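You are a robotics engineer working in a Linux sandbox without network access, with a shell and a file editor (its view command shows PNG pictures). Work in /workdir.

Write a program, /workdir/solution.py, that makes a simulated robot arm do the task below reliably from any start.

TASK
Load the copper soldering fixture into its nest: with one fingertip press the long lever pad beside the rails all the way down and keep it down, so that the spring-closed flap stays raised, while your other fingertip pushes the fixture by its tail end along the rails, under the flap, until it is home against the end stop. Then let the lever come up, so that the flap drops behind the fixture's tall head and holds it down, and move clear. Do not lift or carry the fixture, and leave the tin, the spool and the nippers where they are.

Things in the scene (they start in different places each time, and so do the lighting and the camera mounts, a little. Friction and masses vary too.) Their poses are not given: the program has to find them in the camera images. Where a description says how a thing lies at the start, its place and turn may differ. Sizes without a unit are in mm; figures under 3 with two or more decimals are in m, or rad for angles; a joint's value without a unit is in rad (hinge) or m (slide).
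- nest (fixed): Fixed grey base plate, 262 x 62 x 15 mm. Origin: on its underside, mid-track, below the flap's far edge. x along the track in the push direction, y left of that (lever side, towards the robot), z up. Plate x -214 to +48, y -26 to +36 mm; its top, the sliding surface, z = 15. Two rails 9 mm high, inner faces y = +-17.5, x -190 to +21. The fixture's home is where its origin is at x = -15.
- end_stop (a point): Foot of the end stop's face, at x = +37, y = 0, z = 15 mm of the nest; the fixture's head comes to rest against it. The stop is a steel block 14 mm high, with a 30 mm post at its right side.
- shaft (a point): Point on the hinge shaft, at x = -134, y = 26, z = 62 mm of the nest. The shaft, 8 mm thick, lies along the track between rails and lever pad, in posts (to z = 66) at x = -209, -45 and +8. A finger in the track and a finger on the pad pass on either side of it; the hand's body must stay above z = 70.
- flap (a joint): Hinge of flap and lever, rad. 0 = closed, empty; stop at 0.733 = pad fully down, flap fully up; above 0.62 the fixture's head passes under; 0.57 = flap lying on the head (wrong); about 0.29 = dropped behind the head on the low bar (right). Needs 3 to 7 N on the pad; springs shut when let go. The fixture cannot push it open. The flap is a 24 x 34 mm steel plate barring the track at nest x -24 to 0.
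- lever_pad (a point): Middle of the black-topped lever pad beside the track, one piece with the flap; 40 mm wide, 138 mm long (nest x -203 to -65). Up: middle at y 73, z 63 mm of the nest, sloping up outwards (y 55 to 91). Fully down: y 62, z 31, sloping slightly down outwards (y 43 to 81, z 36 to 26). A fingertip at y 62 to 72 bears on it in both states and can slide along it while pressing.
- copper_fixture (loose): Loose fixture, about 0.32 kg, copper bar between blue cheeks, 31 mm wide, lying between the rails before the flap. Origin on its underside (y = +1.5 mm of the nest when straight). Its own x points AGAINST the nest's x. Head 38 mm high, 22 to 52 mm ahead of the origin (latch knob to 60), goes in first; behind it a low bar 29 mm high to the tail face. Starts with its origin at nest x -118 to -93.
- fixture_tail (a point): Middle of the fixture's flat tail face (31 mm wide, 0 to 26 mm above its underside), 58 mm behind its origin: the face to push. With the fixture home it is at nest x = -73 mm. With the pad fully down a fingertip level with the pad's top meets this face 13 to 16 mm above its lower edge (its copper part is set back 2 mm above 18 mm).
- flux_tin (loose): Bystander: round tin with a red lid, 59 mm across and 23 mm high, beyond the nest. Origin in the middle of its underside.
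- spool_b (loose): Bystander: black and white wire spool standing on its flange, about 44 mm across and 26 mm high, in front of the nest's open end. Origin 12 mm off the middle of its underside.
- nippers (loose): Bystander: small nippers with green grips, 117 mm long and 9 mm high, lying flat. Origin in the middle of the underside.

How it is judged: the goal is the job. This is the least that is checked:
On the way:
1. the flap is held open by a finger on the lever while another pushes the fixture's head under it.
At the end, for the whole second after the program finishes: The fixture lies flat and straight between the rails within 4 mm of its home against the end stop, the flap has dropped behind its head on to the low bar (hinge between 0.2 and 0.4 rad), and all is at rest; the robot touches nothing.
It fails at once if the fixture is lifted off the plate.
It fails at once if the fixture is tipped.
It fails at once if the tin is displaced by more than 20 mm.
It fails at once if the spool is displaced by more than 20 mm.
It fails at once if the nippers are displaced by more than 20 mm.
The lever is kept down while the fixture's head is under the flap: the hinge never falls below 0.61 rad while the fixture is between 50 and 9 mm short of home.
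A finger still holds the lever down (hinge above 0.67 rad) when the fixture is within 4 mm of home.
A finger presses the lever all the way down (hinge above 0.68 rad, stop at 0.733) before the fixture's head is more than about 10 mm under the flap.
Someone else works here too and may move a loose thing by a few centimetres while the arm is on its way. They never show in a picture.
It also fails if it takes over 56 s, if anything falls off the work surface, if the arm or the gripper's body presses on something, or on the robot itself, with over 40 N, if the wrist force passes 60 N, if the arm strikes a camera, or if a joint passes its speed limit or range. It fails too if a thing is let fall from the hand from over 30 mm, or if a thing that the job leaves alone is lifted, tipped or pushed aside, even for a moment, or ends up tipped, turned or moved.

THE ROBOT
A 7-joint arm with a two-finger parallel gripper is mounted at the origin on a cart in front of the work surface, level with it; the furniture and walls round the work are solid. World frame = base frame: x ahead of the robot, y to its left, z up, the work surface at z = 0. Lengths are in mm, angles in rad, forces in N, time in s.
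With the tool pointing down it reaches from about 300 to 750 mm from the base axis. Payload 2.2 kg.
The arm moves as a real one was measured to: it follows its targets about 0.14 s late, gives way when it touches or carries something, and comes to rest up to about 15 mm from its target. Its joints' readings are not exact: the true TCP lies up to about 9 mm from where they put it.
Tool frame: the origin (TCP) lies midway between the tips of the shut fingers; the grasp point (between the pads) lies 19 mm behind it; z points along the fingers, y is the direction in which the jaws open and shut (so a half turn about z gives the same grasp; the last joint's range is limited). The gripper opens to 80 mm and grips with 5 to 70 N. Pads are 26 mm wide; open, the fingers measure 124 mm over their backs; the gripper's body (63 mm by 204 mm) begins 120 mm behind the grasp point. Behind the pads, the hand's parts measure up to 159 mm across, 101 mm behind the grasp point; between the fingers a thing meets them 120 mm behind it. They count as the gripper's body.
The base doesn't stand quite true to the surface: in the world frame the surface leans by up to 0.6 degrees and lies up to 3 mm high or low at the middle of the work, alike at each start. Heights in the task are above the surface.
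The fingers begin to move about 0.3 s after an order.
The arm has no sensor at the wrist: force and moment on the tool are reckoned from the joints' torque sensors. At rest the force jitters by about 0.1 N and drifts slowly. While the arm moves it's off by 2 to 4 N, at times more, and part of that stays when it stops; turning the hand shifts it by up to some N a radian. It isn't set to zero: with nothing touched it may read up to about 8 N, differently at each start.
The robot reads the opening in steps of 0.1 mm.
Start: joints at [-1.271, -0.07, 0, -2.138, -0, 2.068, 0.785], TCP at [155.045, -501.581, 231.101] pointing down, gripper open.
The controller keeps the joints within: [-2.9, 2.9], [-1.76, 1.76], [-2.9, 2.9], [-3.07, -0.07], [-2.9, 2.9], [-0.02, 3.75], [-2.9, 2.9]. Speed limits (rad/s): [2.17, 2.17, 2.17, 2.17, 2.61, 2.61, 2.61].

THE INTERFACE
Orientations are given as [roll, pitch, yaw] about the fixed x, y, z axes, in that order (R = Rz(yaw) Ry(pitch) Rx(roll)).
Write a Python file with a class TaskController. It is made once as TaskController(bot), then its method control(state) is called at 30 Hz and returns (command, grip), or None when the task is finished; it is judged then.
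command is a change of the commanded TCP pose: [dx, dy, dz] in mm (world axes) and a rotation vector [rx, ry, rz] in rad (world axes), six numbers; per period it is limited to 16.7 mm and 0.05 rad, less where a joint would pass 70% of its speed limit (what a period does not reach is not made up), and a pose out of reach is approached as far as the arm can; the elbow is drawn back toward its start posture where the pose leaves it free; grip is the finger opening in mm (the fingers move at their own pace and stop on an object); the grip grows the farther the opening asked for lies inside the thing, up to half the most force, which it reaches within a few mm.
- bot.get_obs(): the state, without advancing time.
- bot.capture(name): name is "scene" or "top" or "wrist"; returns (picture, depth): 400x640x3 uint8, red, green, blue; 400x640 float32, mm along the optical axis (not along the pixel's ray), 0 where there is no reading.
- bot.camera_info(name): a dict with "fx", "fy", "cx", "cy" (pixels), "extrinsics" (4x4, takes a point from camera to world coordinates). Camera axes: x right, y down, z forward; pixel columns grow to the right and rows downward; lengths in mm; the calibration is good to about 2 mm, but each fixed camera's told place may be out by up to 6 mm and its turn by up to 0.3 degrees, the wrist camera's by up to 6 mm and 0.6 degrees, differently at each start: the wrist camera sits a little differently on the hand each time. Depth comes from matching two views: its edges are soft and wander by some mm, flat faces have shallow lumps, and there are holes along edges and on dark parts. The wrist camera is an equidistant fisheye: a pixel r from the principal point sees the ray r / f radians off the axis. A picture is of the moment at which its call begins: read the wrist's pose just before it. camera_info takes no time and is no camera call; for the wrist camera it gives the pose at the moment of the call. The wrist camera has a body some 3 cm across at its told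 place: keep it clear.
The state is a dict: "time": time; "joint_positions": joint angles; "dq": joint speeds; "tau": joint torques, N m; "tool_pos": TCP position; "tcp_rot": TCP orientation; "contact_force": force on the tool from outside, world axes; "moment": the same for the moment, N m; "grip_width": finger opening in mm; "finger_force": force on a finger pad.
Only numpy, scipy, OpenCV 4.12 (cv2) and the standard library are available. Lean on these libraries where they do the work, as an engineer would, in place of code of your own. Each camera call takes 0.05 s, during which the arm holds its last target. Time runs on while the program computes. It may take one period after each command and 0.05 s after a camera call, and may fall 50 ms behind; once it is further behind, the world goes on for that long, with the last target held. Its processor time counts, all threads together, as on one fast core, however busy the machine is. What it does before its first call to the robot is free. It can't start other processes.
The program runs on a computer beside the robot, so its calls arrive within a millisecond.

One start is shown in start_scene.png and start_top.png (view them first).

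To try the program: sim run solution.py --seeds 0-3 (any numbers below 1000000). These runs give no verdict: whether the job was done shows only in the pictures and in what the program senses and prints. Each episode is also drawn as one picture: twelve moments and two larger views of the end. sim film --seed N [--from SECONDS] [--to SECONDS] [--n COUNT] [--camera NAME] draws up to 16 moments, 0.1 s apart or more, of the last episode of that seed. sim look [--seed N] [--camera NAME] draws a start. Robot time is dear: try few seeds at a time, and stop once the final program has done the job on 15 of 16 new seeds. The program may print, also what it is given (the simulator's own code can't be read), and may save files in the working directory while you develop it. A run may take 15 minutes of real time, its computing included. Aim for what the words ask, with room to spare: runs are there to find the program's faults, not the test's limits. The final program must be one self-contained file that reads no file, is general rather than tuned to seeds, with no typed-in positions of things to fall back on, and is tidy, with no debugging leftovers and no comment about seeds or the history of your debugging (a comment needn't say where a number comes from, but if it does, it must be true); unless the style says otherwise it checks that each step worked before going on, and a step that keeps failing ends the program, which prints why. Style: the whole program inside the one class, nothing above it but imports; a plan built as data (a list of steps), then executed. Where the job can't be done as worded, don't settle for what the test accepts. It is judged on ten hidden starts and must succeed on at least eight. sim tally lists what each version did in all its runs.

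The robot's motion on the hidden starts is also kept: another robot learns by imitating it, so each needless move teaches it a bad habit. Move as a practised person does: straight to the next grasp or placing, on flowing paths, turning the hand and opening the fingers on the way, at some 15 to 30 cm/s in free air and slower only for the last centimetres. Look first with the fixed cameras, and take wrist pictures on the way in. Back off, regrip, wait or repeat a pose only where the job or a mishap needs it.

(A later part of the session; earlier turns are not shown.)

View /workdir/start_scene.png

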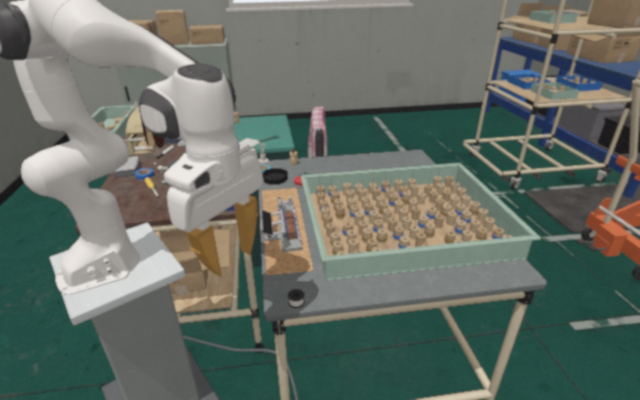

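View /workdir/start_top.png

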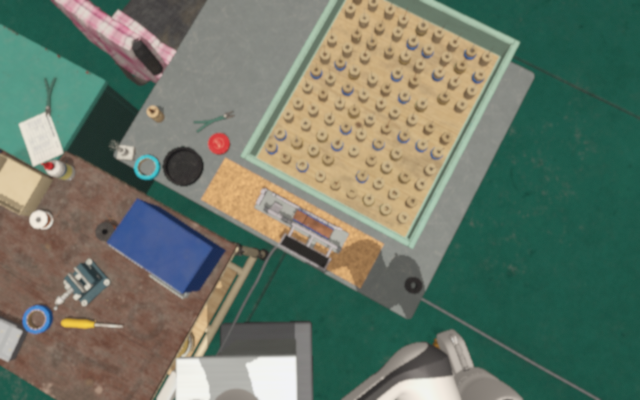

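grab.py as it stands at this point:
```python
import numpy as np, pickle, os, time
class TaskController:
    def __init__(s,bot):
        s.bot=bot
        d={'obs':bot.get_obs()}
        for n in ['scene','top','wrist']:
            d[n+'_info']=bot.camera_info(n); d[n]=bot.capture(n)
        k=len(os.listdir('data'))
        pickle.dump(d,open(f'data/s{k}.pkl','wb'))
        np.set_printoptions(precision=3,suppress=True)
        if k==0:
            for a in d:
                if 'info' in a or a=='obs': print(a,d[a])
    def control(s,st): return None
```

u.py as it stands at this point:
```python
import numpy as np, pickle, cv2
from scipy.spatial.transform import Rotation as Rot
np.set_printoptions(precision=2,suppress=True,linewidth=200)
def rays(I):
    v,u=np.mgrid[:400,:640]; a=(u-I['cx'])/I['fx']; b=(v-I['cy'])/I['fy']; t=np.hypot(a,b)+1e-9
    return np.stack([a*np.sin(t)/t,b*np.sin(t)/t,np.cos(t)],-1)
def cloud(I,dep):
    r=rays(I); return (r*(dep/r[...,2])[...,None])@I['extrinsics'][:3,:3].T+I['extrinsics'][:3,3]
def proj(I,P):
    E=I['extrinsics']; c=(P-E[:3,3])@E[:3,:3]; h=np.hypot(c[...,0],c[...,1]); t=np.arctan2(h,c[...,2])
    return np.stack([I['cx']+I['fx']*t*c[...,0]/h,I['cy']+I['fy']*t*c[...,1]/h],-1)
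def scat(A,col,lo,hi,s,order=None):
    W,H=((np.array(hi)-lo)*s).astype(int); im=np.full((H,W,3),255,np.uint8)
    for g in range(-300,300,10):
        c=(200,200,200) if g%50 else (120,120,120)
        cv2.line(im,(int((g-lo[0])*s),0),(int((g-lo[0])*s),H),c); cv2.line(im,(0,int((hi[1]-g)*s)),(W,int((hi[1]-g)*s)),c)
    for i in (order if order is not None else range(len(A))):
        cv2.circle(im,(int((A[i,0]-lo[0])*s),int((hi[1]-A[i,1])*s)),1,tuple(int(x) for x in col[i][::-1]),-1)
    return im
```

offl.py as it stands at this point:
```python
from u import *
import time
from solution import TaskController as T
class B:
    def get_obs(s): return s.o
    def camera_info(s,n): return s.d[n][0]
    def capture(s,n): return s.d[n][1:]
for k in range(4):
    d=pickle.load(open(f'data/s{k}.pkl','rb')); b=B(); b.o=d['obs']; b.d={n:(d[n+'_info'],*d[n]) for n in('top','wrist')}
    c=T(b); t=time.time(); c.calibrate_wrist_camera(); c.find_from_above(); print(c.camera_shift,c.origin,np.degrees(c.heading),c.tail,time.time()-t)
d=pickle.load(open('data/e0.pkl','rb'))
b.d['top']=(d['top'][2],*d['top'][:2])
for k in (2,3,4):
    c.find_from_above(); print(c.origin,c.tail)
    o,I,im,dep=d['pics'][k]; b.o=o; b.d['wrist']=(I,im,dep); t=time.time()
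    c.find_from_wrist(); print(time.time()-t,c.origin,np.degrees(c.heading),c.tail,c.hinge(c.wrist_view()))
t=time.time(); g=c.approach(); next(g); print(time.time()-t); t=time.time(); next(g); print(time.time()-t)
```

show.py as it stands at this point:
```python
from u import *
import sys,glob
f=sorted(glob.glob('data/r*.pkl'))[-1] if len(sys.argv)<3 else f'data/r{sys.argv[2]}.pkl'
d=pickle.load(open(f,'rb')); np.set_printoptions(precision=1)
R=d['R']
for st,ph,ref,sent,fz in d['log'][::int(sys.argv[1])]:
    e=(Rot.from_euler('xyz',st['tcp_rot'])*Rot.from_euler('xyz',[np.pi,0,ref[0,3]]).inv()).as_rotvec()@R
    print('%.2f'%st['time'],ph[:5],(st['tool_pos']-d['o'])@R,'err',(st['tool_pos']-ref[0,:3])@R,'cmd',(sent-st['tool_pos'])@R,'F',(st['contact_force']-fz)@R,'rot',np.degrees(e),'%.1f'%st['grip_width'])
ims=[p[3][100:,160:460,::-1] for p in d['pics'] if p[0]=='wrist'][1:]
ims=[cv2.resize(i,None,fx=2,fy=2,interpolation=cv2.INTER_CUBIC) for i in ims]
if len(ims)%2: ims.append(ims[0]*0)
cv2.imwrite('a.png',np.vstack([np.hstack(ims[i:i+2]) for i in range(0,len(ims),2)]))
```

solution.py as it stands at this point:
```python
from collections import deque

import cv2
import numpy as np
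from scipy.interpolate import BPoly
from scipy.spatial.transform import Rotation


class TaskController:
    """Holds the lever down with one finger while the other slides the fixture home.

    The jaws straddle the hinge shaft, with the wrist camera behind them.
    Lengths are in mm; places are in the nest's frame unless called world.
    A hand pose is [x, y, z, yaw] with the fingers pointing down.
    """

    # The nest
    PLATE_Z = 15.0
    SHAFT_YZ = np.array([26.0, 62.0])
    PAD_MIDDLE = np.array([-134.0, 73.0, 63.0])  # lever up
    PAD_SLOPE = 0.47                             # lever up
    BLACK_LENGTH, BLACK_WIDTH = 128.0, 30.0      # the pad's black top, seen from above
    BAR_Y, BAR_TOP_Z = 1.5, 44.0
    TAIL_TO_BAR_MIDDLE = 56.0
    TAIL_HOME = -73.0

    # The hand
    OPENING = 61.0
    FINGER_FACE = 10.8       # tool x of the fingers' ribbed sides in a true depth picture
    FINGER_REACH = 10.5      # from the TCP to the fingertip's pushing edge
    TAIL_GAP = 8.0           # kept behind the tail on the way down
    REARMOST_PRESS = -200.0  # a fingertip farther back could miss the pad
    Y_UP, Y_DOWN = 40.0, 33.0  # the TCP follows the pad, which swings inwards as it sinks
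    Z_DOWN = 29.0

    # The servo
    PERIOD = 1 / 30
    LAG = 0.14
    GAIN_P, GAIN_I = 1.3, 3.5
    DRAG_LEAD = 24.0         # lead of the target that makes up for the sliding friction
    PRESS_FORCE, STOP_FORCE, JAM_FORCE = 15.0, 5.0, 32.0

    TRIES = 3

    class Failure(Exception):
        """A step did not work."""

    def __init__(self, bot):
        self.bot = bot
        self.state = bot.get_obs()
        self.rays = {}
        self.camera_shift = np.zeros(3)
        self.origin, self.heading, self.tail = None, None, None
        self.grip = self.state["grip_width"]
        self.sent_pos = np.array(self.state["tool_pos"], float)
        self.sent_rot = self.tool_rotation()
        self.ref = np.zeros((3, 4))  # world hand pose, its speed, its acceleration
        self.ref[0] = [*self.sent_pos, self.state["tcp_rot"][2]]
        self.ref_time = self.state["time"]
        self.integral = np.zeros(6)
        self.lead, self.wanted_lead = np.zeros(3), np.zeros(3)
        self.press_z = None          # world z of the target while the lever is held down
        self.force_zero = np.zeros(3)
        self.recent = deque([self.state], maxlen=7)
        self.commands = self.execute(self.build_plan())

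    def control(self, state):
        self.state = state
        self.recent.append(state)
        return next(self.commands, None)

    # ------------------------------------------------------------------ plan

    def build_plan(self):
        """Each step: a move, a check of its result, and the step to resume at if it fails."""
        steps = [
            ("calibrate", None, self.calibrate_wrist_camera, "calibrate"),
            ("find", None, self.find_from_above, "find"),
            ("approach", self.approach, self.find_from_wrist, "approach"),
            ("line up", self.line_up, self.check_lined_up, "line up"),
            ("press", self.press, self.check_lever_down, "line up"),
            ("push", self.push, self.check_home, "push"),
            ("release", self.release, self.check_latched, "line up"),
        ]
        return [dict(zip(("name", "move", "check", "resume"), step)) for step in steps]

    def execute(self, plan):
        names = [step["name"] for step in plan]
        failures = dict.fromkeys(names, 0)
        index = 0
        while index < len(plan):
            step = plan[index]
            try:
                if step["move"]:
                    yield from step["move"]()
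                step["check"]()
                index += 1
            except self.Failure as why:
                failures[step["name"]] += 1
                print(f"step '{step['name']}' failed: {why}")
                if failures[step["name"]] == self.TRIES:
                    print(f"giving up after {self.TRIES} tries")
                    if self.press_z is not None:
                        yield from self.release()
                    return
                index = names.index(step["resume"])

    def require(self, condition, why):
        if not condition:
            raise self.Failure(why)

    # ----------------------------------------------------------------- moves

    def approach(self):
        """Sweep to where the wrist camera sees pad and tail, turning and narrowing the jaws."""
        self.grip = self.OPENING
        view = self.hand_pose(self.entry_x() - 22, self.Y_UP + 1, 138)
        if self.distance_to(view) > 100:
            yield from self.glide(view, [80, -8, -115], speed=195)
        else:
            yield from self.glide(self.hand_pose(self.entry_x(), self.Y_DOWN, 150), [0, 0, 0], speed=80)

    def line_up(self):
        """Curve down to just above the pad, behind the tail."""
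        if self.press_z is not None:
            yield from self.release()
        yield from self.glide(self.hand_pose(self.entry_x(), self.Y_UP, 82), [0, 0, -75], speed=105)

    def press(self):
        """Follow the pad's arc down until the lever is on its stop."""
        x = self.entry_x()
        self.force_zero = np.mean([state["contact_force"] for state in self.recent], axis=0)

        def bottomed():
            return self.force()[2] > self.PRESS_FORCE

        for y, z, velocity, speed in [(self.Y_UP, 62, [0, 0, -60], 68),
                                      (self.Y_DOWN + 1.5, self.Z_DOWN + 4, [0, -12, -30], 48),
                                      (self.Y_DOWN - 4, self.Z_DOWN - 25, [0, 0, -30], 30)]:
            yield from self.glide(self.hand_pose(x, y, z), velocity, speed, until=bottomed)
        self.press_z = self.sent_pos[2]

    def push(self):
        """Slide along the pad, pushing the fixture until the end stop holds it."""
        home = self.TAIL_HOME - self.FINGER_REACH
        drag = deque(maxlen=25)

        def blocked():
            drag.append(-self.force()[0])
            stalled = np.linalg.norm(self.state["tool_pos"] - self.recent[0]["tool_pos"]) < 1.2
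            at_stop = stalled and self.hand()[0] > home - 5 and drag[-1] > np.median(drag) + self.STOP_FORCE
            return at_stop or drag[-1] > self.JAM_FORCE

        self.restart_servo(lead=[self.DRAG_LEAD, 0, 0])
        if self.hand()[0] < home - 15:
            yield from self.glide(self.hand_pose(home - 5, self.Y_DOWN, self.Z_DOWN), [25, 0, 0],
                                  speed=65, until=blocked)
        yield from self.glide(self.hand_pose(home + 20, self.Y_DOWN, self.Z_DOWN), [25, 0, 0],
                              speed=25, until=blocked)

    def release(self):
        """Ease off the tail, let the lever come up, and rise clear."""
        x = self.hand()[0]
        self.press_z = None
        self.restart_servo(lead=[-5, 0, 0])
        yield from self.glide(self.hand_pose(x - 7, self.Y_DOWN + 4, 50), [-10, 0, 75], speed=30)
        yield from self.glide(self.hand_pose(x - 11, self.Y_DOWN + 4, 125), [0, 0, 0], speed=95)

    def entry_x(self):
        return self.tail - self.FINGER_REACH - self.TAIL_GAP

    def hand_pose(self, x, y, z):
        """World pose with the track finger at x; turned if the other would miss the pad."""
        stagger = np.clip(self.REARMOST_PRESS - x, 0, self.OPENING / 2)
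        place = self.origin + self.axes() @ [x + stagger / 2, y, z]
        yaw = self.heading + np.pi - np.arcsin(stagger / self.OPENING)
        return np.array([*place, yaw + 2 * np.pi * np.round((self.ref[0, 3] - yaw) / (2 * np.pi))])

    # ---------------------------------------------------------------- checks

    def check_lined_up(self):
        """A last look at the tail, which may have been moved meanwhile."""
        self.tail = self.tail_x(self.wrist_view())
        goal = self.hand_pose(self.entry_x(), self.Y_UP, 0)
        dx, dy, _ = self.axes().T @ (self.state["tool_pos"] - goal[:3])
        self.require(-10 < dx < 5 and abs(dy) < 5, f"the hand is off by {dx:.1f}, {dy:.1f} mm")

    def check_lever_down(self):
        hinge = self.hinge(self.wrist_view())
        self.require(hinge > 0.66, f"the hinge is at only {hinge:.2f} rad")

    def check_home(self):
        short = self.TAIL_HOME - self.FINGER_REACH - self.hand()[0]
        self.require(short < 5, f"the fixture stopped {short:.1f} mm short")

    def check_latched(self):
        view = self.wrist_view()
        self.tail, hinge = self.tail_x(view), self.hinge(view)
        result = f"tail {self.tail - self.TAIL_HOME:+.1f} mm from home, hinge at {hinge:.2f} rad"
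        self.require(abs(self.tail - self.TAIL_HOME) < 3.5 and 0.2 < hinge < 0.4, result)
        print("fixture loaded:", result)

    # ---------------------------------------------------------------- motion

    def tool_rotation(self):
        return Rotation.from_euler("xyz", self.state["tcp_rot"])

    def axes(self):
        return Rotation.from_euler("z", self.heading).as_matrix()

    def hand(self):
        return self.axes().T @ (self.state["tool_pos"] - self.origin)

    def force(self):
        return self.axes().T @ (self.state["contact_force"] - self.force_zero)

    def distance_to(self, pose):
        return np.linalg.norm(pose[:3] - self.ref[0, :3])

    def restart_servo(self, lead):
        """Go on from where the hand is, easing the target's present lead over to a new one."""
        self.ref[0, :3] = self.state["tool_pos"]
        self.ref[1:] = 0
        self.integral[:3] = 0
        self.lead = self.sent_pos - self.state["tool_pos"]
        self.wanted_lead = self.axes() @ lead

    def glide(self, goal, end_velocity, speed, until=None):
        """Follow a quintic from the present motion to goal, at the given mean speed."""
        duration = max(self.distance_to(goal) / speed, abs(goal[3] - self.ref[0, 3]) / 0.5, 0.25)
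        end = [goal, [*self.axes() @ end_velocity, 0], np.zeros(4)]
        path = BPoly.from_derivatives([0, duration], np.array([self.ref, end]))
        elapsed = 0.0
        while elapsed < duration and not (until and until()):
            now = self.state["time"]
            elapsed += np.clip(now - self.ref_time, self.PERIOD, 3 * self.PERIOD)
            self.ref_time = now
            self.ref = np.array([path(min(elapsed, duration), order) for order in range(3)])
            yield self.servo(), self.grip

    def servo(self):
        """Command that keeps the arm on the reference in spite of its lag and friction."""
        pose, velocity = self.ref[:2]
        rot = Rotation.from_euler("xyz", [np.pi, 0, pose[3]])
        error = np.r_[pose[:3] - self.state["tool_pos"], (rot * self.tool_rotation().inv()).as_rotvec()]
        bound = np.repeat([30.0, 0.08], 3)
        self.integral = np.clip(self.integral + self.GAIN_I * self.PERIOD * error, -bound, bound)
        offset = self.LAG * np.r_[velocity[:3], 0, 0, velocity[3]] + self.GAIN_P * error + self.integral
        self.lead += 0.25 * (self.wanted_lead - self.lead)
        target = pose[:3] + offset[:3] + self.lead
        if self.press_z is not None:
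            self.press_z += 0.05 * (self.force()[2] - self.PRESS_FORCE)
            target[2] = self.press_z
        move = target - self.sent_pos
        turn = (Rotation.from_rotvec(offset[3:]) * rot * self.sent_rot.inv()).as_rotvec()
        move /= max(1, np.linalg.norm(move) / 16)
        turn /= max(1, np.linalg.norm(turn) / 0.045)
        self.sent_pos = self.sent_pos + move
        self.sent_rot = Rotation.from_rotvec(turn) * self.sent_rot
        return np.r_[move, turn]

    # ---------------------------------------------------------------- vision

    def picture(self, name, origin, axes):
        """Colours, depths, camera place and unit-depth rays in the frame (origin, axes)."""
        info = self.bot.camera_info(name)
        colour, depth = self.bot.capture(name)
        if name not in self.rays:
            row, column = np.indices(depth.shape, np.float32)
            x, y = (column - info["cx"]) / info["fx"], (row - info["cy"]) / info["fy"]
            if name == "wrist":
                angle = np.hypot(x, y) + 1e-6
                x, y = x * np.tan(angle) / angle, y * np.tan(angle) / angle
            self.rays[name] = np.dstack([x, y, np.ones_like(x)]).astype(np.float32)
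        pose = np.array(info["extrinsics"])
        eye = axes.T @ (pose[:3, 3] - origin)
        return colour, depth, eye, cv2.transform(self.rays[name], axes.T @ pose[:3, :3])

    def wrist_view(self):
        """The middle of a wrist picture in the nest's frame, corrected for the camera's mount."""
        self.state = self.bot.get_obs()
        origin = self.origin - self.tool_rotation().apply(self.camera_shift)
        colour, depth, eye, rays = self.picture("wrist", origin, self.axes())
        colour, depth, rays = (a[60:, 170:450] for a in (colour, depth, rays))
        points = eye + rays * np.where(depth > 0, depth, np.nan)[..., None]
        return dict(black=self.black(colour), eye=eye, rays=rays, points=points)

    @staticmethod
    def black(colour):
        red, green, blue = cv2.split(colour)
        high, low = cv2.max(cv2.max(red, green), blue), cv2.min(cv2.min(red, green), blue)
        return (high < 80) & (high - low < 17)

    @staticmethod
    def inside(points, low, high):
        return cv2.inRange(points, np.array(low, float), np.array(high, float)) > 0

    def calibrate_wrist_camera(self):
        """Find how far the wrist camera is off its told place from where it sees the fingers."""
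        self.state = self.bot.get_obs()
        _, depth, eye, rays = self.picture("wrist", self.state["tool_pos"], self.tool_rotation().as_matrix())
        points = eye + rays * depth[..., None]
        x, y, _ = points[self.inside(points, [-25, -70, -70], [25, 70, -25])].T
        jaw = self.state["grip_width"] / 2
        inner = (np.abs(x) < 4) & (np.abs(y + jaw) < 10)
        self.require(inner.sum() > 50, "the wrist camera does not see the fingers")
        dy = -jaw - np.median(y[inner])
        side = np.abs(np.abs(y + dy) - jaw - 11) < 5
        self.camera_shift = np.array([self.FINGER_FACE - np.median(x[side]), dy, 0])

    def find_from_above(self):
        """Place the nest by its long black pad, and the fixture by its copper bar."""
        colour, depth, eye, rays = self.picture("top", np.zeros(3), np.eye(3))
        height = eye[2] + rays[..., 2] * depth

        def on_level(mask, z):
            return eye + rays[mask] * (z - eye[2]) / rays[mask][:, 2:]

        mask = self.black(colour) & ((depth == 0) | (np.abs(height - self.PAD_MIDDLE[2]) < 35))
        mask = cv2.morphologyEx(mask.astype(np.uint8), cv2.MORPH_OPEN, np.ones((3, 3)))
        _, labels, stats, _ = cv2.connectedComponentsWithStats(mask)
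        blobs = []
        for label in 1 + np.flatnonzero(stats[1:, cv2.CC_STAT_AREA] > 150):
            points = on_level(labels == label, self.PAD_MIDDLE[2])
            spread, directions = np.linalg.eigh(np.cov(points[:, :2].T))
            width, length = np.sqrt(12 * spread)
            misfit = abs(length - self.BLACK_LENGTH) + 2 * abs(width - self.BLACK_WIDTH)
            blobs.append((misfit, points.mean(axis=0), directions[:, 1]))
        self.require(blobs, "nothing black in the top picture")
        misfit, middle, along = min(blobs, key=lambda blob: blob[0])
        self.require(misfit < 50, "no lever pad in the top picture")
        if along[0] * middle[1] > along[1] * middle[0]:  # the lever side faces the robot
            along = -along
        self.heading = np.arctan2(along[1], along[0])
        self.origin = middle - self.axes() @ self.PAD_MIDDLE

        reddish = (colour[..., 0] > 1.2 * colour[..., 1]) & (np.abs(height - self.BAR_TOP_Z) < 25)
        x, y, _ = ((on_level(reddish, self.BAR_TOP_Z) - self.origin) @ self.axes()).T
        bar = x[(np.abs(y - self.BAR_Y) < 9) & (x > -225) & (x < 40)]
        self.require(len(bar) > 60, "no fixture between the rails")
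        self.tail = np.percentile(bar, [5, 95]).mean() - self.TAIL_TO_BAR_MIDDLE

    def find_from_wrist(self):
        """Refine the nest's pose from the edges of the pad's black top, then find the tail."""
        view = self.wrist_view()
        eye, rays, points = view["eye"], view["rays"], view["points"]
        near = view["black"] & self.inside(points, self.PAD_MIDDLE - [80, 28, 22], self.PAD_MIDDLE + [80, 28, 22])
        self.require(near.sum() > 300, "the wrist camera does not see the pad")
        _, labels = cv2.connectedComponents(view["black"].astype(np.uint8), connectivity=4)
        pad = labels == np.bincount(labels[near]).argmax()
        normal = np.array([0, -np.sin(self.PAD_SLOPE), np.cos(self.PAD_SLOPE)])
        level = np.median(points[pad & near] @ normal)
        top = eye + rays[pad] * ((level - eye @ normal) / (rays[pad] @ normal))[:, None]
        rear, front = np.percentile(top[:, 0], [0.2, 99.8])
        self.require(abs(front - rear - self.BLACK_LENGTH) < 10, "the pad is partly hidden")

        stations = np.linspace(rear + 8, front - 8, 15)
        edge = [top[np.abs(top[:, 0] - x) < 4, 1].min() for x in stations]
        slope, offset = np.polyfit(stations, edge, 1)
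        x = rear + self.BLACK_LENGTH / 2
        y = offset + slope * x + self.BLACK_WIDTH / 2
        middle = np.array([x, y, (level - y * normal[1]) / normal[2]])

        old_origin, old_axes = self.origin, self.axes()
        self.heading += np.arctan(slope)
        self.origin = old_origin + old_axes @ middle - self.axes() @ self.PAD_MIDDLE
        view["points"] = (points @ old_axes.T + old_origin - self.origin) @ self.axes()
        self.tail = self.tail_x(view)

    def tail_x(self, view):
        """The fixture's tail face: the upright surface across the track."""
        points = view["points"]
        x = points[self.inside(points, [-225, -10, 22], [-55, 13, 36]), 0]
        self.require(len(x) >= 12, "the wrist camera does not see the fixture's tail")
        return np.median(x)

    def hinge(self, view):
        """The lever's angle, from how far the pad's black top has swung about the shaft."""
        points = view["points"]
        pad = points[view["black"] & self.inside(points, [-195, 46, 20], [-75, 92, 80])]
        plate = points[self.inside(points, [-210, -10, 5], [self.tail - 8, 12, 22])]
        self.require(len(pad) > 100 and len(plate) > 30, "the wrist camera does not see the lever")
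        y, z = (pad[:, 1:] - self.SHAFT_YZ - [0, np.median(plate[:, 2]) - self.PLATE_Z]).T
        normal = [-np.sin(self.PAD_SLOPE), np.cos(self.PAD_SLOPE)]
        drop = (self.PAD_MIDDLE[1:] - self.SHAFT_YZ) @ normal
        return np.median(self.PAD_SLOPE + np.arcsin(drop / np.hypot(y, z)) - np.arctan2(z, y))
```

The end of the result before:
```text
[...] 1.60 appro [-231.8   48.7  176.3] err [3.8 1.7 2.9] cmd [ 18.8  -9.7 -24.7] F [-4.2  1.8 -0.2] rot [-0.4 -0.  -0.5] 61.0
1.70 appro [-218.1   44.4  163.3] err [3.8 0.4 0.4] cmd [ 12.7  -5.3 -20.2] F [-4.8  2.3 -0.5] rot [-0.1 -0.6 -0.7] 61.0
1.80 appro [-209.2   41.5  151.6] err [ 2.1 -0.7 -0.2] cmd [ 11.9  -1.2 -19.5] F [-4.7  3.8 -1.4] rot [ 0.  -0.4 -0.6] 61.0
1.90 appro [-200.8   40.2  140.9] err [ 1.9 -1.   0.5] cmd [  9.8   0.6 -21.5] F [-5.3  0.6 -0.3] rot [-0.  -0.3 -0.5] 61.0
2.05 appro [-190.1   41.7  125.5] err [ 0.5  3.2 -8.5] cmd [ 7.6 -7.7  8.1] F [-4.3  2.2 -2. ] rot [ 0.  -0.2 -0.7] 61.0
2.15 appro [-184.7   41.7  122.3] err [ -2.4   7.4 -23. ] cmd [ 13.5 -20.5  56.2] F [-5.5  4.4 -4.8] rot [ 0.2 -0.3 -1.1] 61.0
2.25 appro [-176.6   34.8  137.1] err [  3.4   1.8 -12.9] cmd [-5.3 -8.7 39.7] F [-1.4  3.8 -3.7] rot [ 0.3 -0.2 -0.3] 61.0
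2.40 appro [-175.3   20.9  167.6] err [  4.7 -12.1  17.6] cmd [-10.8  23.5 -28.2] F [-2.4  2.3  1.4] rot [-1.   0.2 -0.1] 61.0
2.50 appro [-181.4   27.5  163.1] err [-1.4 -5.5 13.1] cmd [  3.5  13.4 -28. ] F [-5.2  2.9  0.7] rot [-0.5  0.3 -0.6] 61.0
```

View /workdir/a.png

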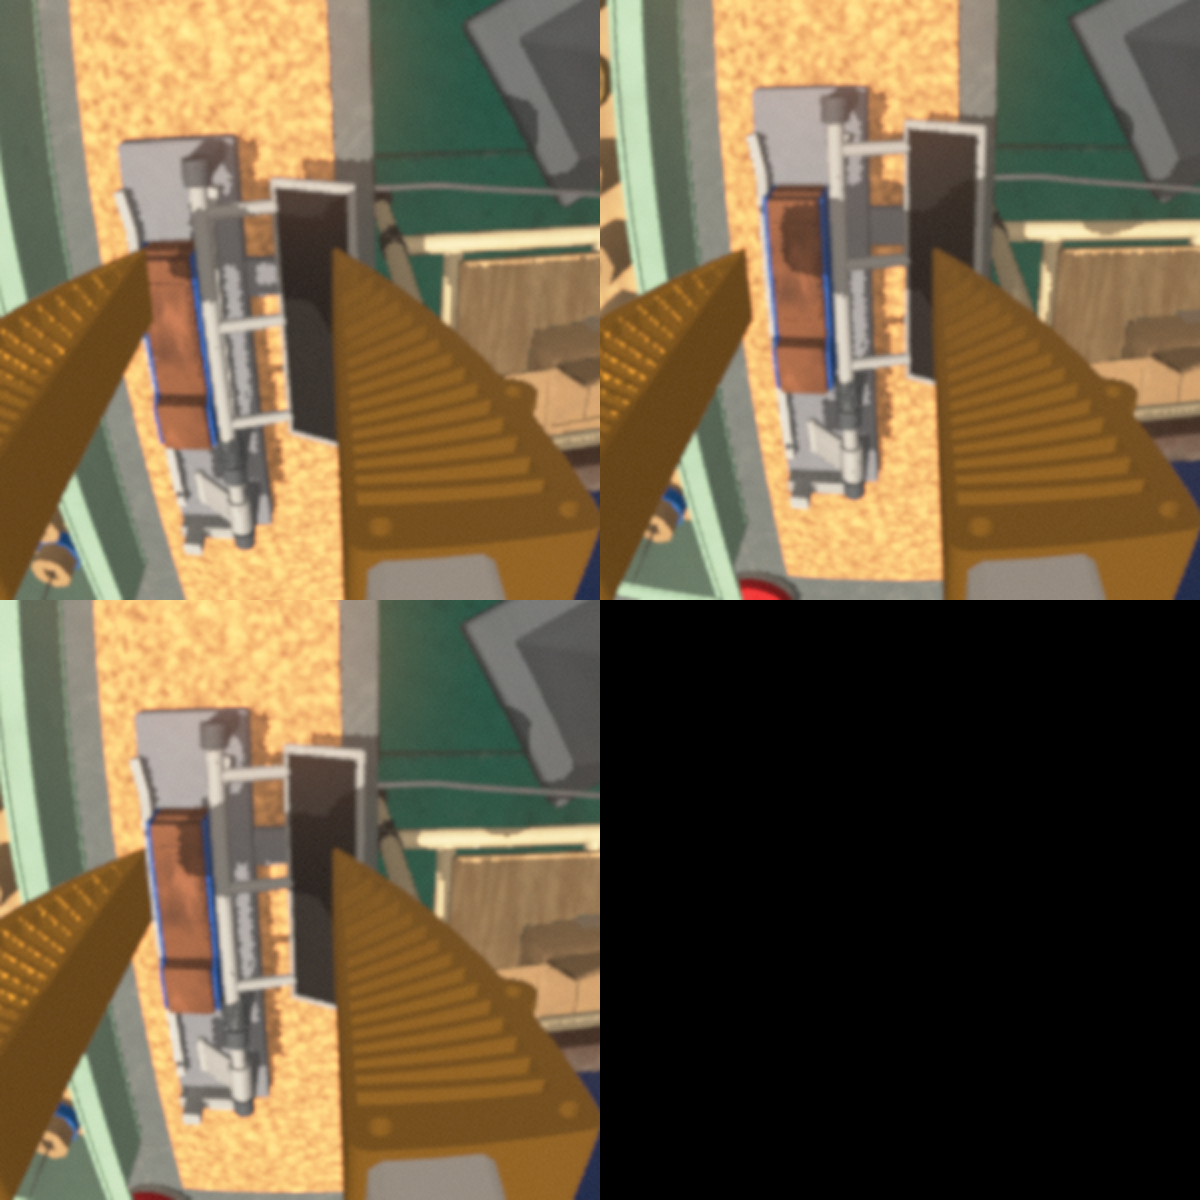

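```bash
cd /workdir; sim run grab.py --seeds 4-15 | tail -1; cat > ed.py <<'E'
s=open('solution.py').read()
def between(a,b,new):
    global s
    i=s.index(a); j=s.index(b,i) if b else len(s); s=s[:i]+new+s[j:]
s=s.replace('''    BLACK_LENGTH, BLACK_WIDTH = 128.0, 30.0      # the pad's black top, seen from above
''','''    PAD_NORMAL = np.array([0, -np.sin(PAD_SLOPE), np.cos(PAD_SLOPE)])
    PAD_SIZE = np.array([138.0, 36.0])           # seen from above
    BLACK_SIZE = np.array([128.0, 30.0])         # its black top, inside a bright rim
''')
s=s.replace('''        duration = max(self.distance_to(goal) / speed, abs(goal[3] - self.ref[0, 3]) / 0.5, 0.25)
        end = [goal, [*self.axes() @ end_velocity, 0], np.zeros(4)]
''','''        end = np.array([goal, [*self.axes() @ end_velocity, 0], np.zeros(4)])
        duration = max(self.distance_to(goal) / speed, abs(goal[3] - self.ref[0, 3]) / 0.5,
                       np.linalg.norm(end[1] - self.ref[1]) / 180, 0.25)
''')
s=s.replace("from scipy.spatial.transform import Rotation\n","from scipy.spatial.transform import Rotation\nfrom scipy.stats import theilslopes\n").replace("from scipy.spatial.transform","from scipy.ndimage import map_coordinates\nfrom scipy.spatial.transform")
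s=s.replace("self.hand_pose(self.entry_x(), self.Y_DOWN, 150), [0, 0, 0], speed=80)","self.hand_pose(self.entry_x(), self.Y_DOWN, 115), [0, 0, 0], speed=50)")
s=s.replace("self.tail_x(self.wrist_view())","self.tail_x(self.wrist_view().points)").replace("self.hinge(self.wrist_view())","self.hinge(self.wrist_view().points)")
s=s.replace('''        view = self.wrist_view()
        self.tail, hinge = self.tail_x(view), self.hinge(view)''','''        points = self.wrist_view().points
        self.tail, hinge = self.tail_x(points), self.hinge(points)''')
s=s.replace("from collections import deque\n","from collections import deque\nfrom types import SimpleNamespace\n")
between("    def picture(self",None,'''    def picture(self, name, origin, axes):
        """A picture with its camera and its point cloud, both in the frame (origin, axes)."""
        info = self.bot.camera_info(name)
        colour, depth = self.bot.capture(name)
        if name not in self.rays:
            row, column = np.indices(depth.shape, np.float32)
            x, y = (column - info["cx"]) / info["fx"], (row - info["cy"]) / info["fy"]
            if name == "wrist":
                angle = np.hypot(x, y) + 1e-6
                x, y = x * np.tan(angle) / angle, y * np.tan(angle) / angle
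            self.rays[name] = np.dstack([x, y, np.ones_like(x)]).astype(np.float32)
        pose = np.array(info["extrinsics"])
        eye, turn = axes.T @ (pose[:3, 3] - origin), axes.T @ pose[:3, :3]
        in_camera = self.rays[name] * np.where(depth > 0, depth, np.nan)[..., None]
        points = cv2.transform(in_camera, np.c_[turn, eye])
        return SimpleNamespace(colour=colour, points=points, info=info, eye=eye, turn=turn)

    def wrist_view(self):
        """A wrist picture in the nest's frame, corrected for the camera's mount."""
        self.state = self.bot.get_obs()
        return self.picture("wrist", self.origin - self.tool_rotation().apply(self.camera_shift), self.axes())

    @staticmethod
    def inside(points, low, high):
        """Those points of a cloud that lie in a box."""
        return points[cv2.inRange(points, np.array(low, float), np.array(high, float)) > 0]

    def calibrate_wrist_camera(self):
        """Find how far the wrist camera is off its told place from where it sees the fingers."""
        self.state = self.bot.get_obs()
        view = self.picture("wrist", self.state["tool_pos"], self.tool_rotation().as_matrix())
        x, y, _ = self.inside(view.points, [-25, -70, -70], [25, 70, -25]).T
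        jaw = self.state["grip_width"] / 2
        inner = (np.abs(x) < 4) & (np.abs(y + jaw) < 10)
        self.require(inner.sum() > 50, "the wrist camera does not see the fingers")
        dy = -jaw - np.median(y[inner])
        side = np.abs(np.abs(y + dy) - jaw - 11) < 5
        self.camera_shift = np.array([self.FINGER_FACE - np.median(x[side]), dy, 0])

    def find_from_above(self):
        """Place the nest by its long black pad, and the fixture by its copper bar."""
        view = self.picture("top", np.zeros(3), np.eye(3))
        height = view.points[..., 2]
        _, saturation, value = cv2.split(cv2.cvtColor(view.colour, cv2.COLOR_RGB2HSV))

        def on_level(rays, z):
            rays = rays @ view.turn.T
            return view.eye + rays * (z - view.eye[2]) / rays[:, 2:]

        candidates = (saturation < 100) & ~(np.abs(height - self.PAD_MIDDLE[2]) > 35)
        blobs = []
        for darkness in (65, 90, 120):
            mask = (candidates & (value < darkness)).astype(np.uint8)
            _, labels, stats, _ = cv2.connectedComponentsWithStats(
                cv2.morphologyEx(mask, cv2.MORPH_OPEN, np.ones((3, 3))))
            for label, (left, top, width, rows, area) in enumerate(stats):
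                if 200 < area < 1200:
                    box = np.s_[top:top + rows, left:left + width]
                    points = on_level(self.rays["top"][box][labels[box] == label], self.PAD_MIDDLE[2])
                    spread, directions = np.linalg.eigh(np.cov(points[:, :2].T))
                    misfit = np.abs(np.sqrt(12 * spread[::-1]) - self.BLACK_SIZE) @ [1, 2]
                    blobs.append((misfit, points.mean(axis=0), directions[:, 1]))

        reddish = view.colour[..., 0] > 1.2 * view.colour[..., 1]
        copper = on_level(self.rays["top"][reddish & (np.abs(height - self.BAR_TOP_Z) < 25)], self.BAR_TOP_Z)
        for misfit, middle, along in sorted(blobs, key=lambda blob: blob[0]):
            if along[0] * middle[1] > along[1] * middle[0]:  # the lever side faces the robot
                along = -along
            self.heading = np.arctan2(along[1], along[0])
            self.origin = middle - self.axes() @ self.PAD_MIDDLE
            x, y, _ = ((copper - self.origin) @ self.axes()).T
            bar = x[(np.abs(y - self.BAR_Y) < 9) & (x > -225) & (x < 40)]
            if misfit < 50 and len(bar) > 60:
                self.tail = np.percentile(bar, [5, 95]).mean() - self.TAIL_TO_BAR_MIDDLE
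                return
        raise self.Failure("the top camera sees no lever pad with a fixture beside it")

    def find_from_wrist(self):
        """Refine the nest's pose from the pad's plane and edges, then find the tail."""
        view = self.wrist_view()
        near = self.inside(view.points, self.PAD_MIDDLE - [90, 32, 22], self.PAD_MIDDLE + [90, 32, 25])
        self.require(len(near) > 500, "the wrist camera does not see the pad")
        level = np.median(near @ self.PAD_NORMAL)
        pad = near[np.abs(near @ self.PAD_NORMAL - level) < 1.5]
        rear, inner = np.percentile(pad[:, :2], 1, axis=0) + (self.PAD_SIZE - self.BLACK_SIZE) / 2
        self.require(abs(np.ptp(pad[:, 0]) - self.PAD_SIZE[0]) < 30, "the pad is partly hidden")

        def on_pad(x, y):
            return np.stack(np.broadcast_arrays(x, y, (level - y * self.PAD_NORMAL[1]) / self.PAD_NORMAL[2]), -1)

        stations = rear + np.arange(8.0, 120.0, 2.0)
        across = np.arange(-6, 6.1, 0.25)
        edge = inner + across[self.darkening(view, on_pad(stations[:, None], inner + across))]
        slope, offset, *_ = theilslopes(edge, stations, method="joint")
        lanes = offset + slope * rear + np.arange(5.0, 20.0)
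        rear += np.median(across[self.darkening(view, on_pad(rear + across, lanes[:, None]))])
        x = rear + self.BLACK_SIZE[0] / 2
        middle = on_pad(x, offset + slope * x + self.BLACK_SIZE[1] / 2)

        self.origin = self.origin + self.axes() @ middle
        self.heading += np.arctan(slope)
        self.origin -= self.axes() @ self.PAD_MIDDLE
        back = Rotation.from_euler("z", -np.arctan(slope)).as_matrix()
        self.tail = self.tail_x(cv2.transform(view.points, np.c_[back, self.PAD_MIDDLE - back @ middle]))

    @staticmethod
    def darkening(view, lines):
        """For each line of points, the index at which the wrist picture darkens most steeply."""
        x, y, z = np.moveaxis((lines - view.eye) @ view.turn, -1, 0)
        scale = np.arctan2(np.hypot(x, y), z) / np.hypot(x, y)
        pixels = [view.info["cy"] + view.info["fy"] * scale * y, view.info["cx"] + view.info["fx"] * scale * x]
        grey = map_coordinates(cv2.cvtColor(view.colour, cv2.COLOR_RGB2GRAY), pixels, float, order=1)
        return np.gradient(np.log1p(grey), axis=1).argmin(axis=1)

    def tail_x(self, points):
        """The fixture's tail face: the upright surface across the track."""
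        face = self.inside(points, [-225, -10, 22], [-55, 13, 36])
        self.require(len(face) >= 12, "the wrist camera does not see the fixture's tail")
        return np.median(face[:, 0])

    def hinge(self, points):
        """The lever's angle, from how far the pad's top has swung about the shaft."""
        pad = self.inside(points, [-195, 52, 22], [-75, 80, 75])
        pad = pad[np.abs(pad[:, 0] - self.hand()[0]) > 20]
        plate = self.inside(points, [-210, -10, 5], [self.tail - 8, 12, 22])
        self.require(len(pad) > 100 and len(plate) > 30, "the wrist camera does not see the lever")
        y, z = (pad[:, 1:] - self.SHAFT_YZ - [0, np.median(plate[:, 2]) - self.PLATE_Z]).T
        drop = (self.PAD_MIDDLE[1:] - self.SHAFT_YZ) @ self.PAD_NORMAL[1:]
        return np.median(self.PAD_SLOPE + np.arcsin(drop / np.hypot(y, z)) - np.arctan2(z, y))
''')
open('solution.py','w').write(s)
E
python3 ed.py; cat > offl.py <<'E'
from u import *
import time,glob,sys
from solution import TaskController as T
class B:
    def get_obs(s): return s.o
    def camera_info(s,n): return s.d[n][0]
    def capture(s,n): return s.d[n][1:]
b=B(); ims=[]
for f in sorted(glob.glob('data/s*.pkl')):
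    d=pickle.load(open(f,'rb')); b.o=d['obs']; b.d={n:(d[n+'_info'],*d[n]) for n in('top','wrist')}
    c=T(b); t=time.process_time(); c.calibrate_wrist_camera(); c.find_from_above(); print(c.camera_shift,c.origin,'%.1f %.1f %.3f'%(np.degrees(c.heading),c.tail,time.process_time()-t))
    im=cv2.resize(d['top'][0][160:310,200:400,::-1],None,fx=2,fy=2); I=d['top_info']; E=I['extrinsics']
    for p in ([-134,73,63],[c.tail,1.5,44],[37,0,29]):
        q=(c.origin+c.axes()@p-E[:3,3])@E[:3,:3]; cv2.circle(im,(int(2*(I['cx']+I['fx']*q[0]/q[2]-199.5)),int(2*(I['cy']+I['fy']*q[1]/q[2]-159.5))),2,(0,255,0),-1)
    ims.append(im)
cv2.imwrite('b.png',np.vstack([np.hstack(ims[i:i+4]) for i in range(0,16,4)]))
for f in sorted(glob.glob('data/r*.pkl')):
    d=pickle.load(open(f,'rb')); P=d['pics']; print(f)
    def use(p): b.o=p[1]; b.d[p[0]]=p[2:]
    use(P[0]); c=T(b); c.calibrate_wrist_camera()
    for p in P[2:]:
        use(p); c.state=b.o
        if p[1]['time']<2.7:
            use(P[1]); c.find_from_above(); use(p); t=time.process_time()
            c.find_from_wrist(); print('  %.3f'%(time.process_time()-t),c.origin,'%.2f %.1f'%(np.degrees(c.heading),c.tail),end='')
        pts=c.wrist_view().points; c.tail=c.tail_x(pts); print('   tail %.1f hinge %.3f'%(c.tail,c.hinge(pts)))
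E
python3 offl.py
```

View /workdir/b.png

```text
12 run
[-1.84  0.86  0.  ] [ 531.81 -159.04    0.  ] 57.3 -158.3 0.049
[ 2.67 -0.54  0.  ] [566.19 -77.42   0.  ] 56.7 -171.1 0.036
[-1.34  2.67  0.  ] [ 548.65 -131.11    0.  ] 62.7 -155.4 0.034
[1.84 4.69 0.  ] [ 557.43 -109.6     0.  ] 62.3 -164.8 0.031
[-0.42  2.68  0.  ] [596.33 -48.81   0.  ] 59.6 -174.2 0.029
[ 2.8  -1.04  0.  ] [ 517.61 -132.77    0.  ] 56.8 -152.6 0.033
[-1.74 -1.43  0.  ] [589.43 -50.2    0.  ] 64.2 -176.5 0.029
[-3.74  0.9   0.  ] [ 562.14 -113.27    0.  ] 56.5 -154.5 0.031
[-1.54 -2.35  0.  ] [ 532.29 -135.25    0.  ] 55.3 -154.7 0.030
[ 1.03 -0.54  0.  ] [563.56 -81.49   0.  ] 62.7 -164.8 0.032
[-2.29  6.48  0.  ] [ 565.13 -105.81    0.  ] 58.4 -164.6 0.031
[1.13 5.2  0.  ] [ 558.24 -101.68    0.  ] 59.8 -162.3 0.032
[ 1.59 -0.97  0.  ] [563.5  -96.17   0.  ] 61.1 -163.5 0.030
[-5.92 -0.74  0.  ] [ 538.45 -158.44    0.  ] 56.3 -174.8 0.031
[-0.78 -0.4   0.  ] [604.36 -32.92   0.  ] 58.6 -159.8 0.030
[-2.71  0.97  0.  ] [555.73 -99.68   0.  ] 57.6 -156.8 0.028
data/r1799217690_1098.pkl
  0.012 [ 559.31 -101.84    7.06] 61.37 -162.0   tail -162.0 hinge -0.043
  0.011 [ 559.12 -101.37    7.07] 61.40 -161.8   tail -161.8 hinge -0.035
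   tail -161.3 hinge 0.632
   tail -162.0 hinge 0.725
   tail -73.8 hinge 0.267
data/r1799217786_1148.pkl
  0.011 [ 562.24 -113.94    4.33] 60.11 -161.5   tail -161.5 hinge -0.042
  0.011 [ 563.11 -114.97    3.95] 59.61 -160.8   tail -160.8 hinge -0.053
  0.016 [ 562.41 -113.54    4.34] 60.25 -160.7   tail -160.7 hinge -0.048
```

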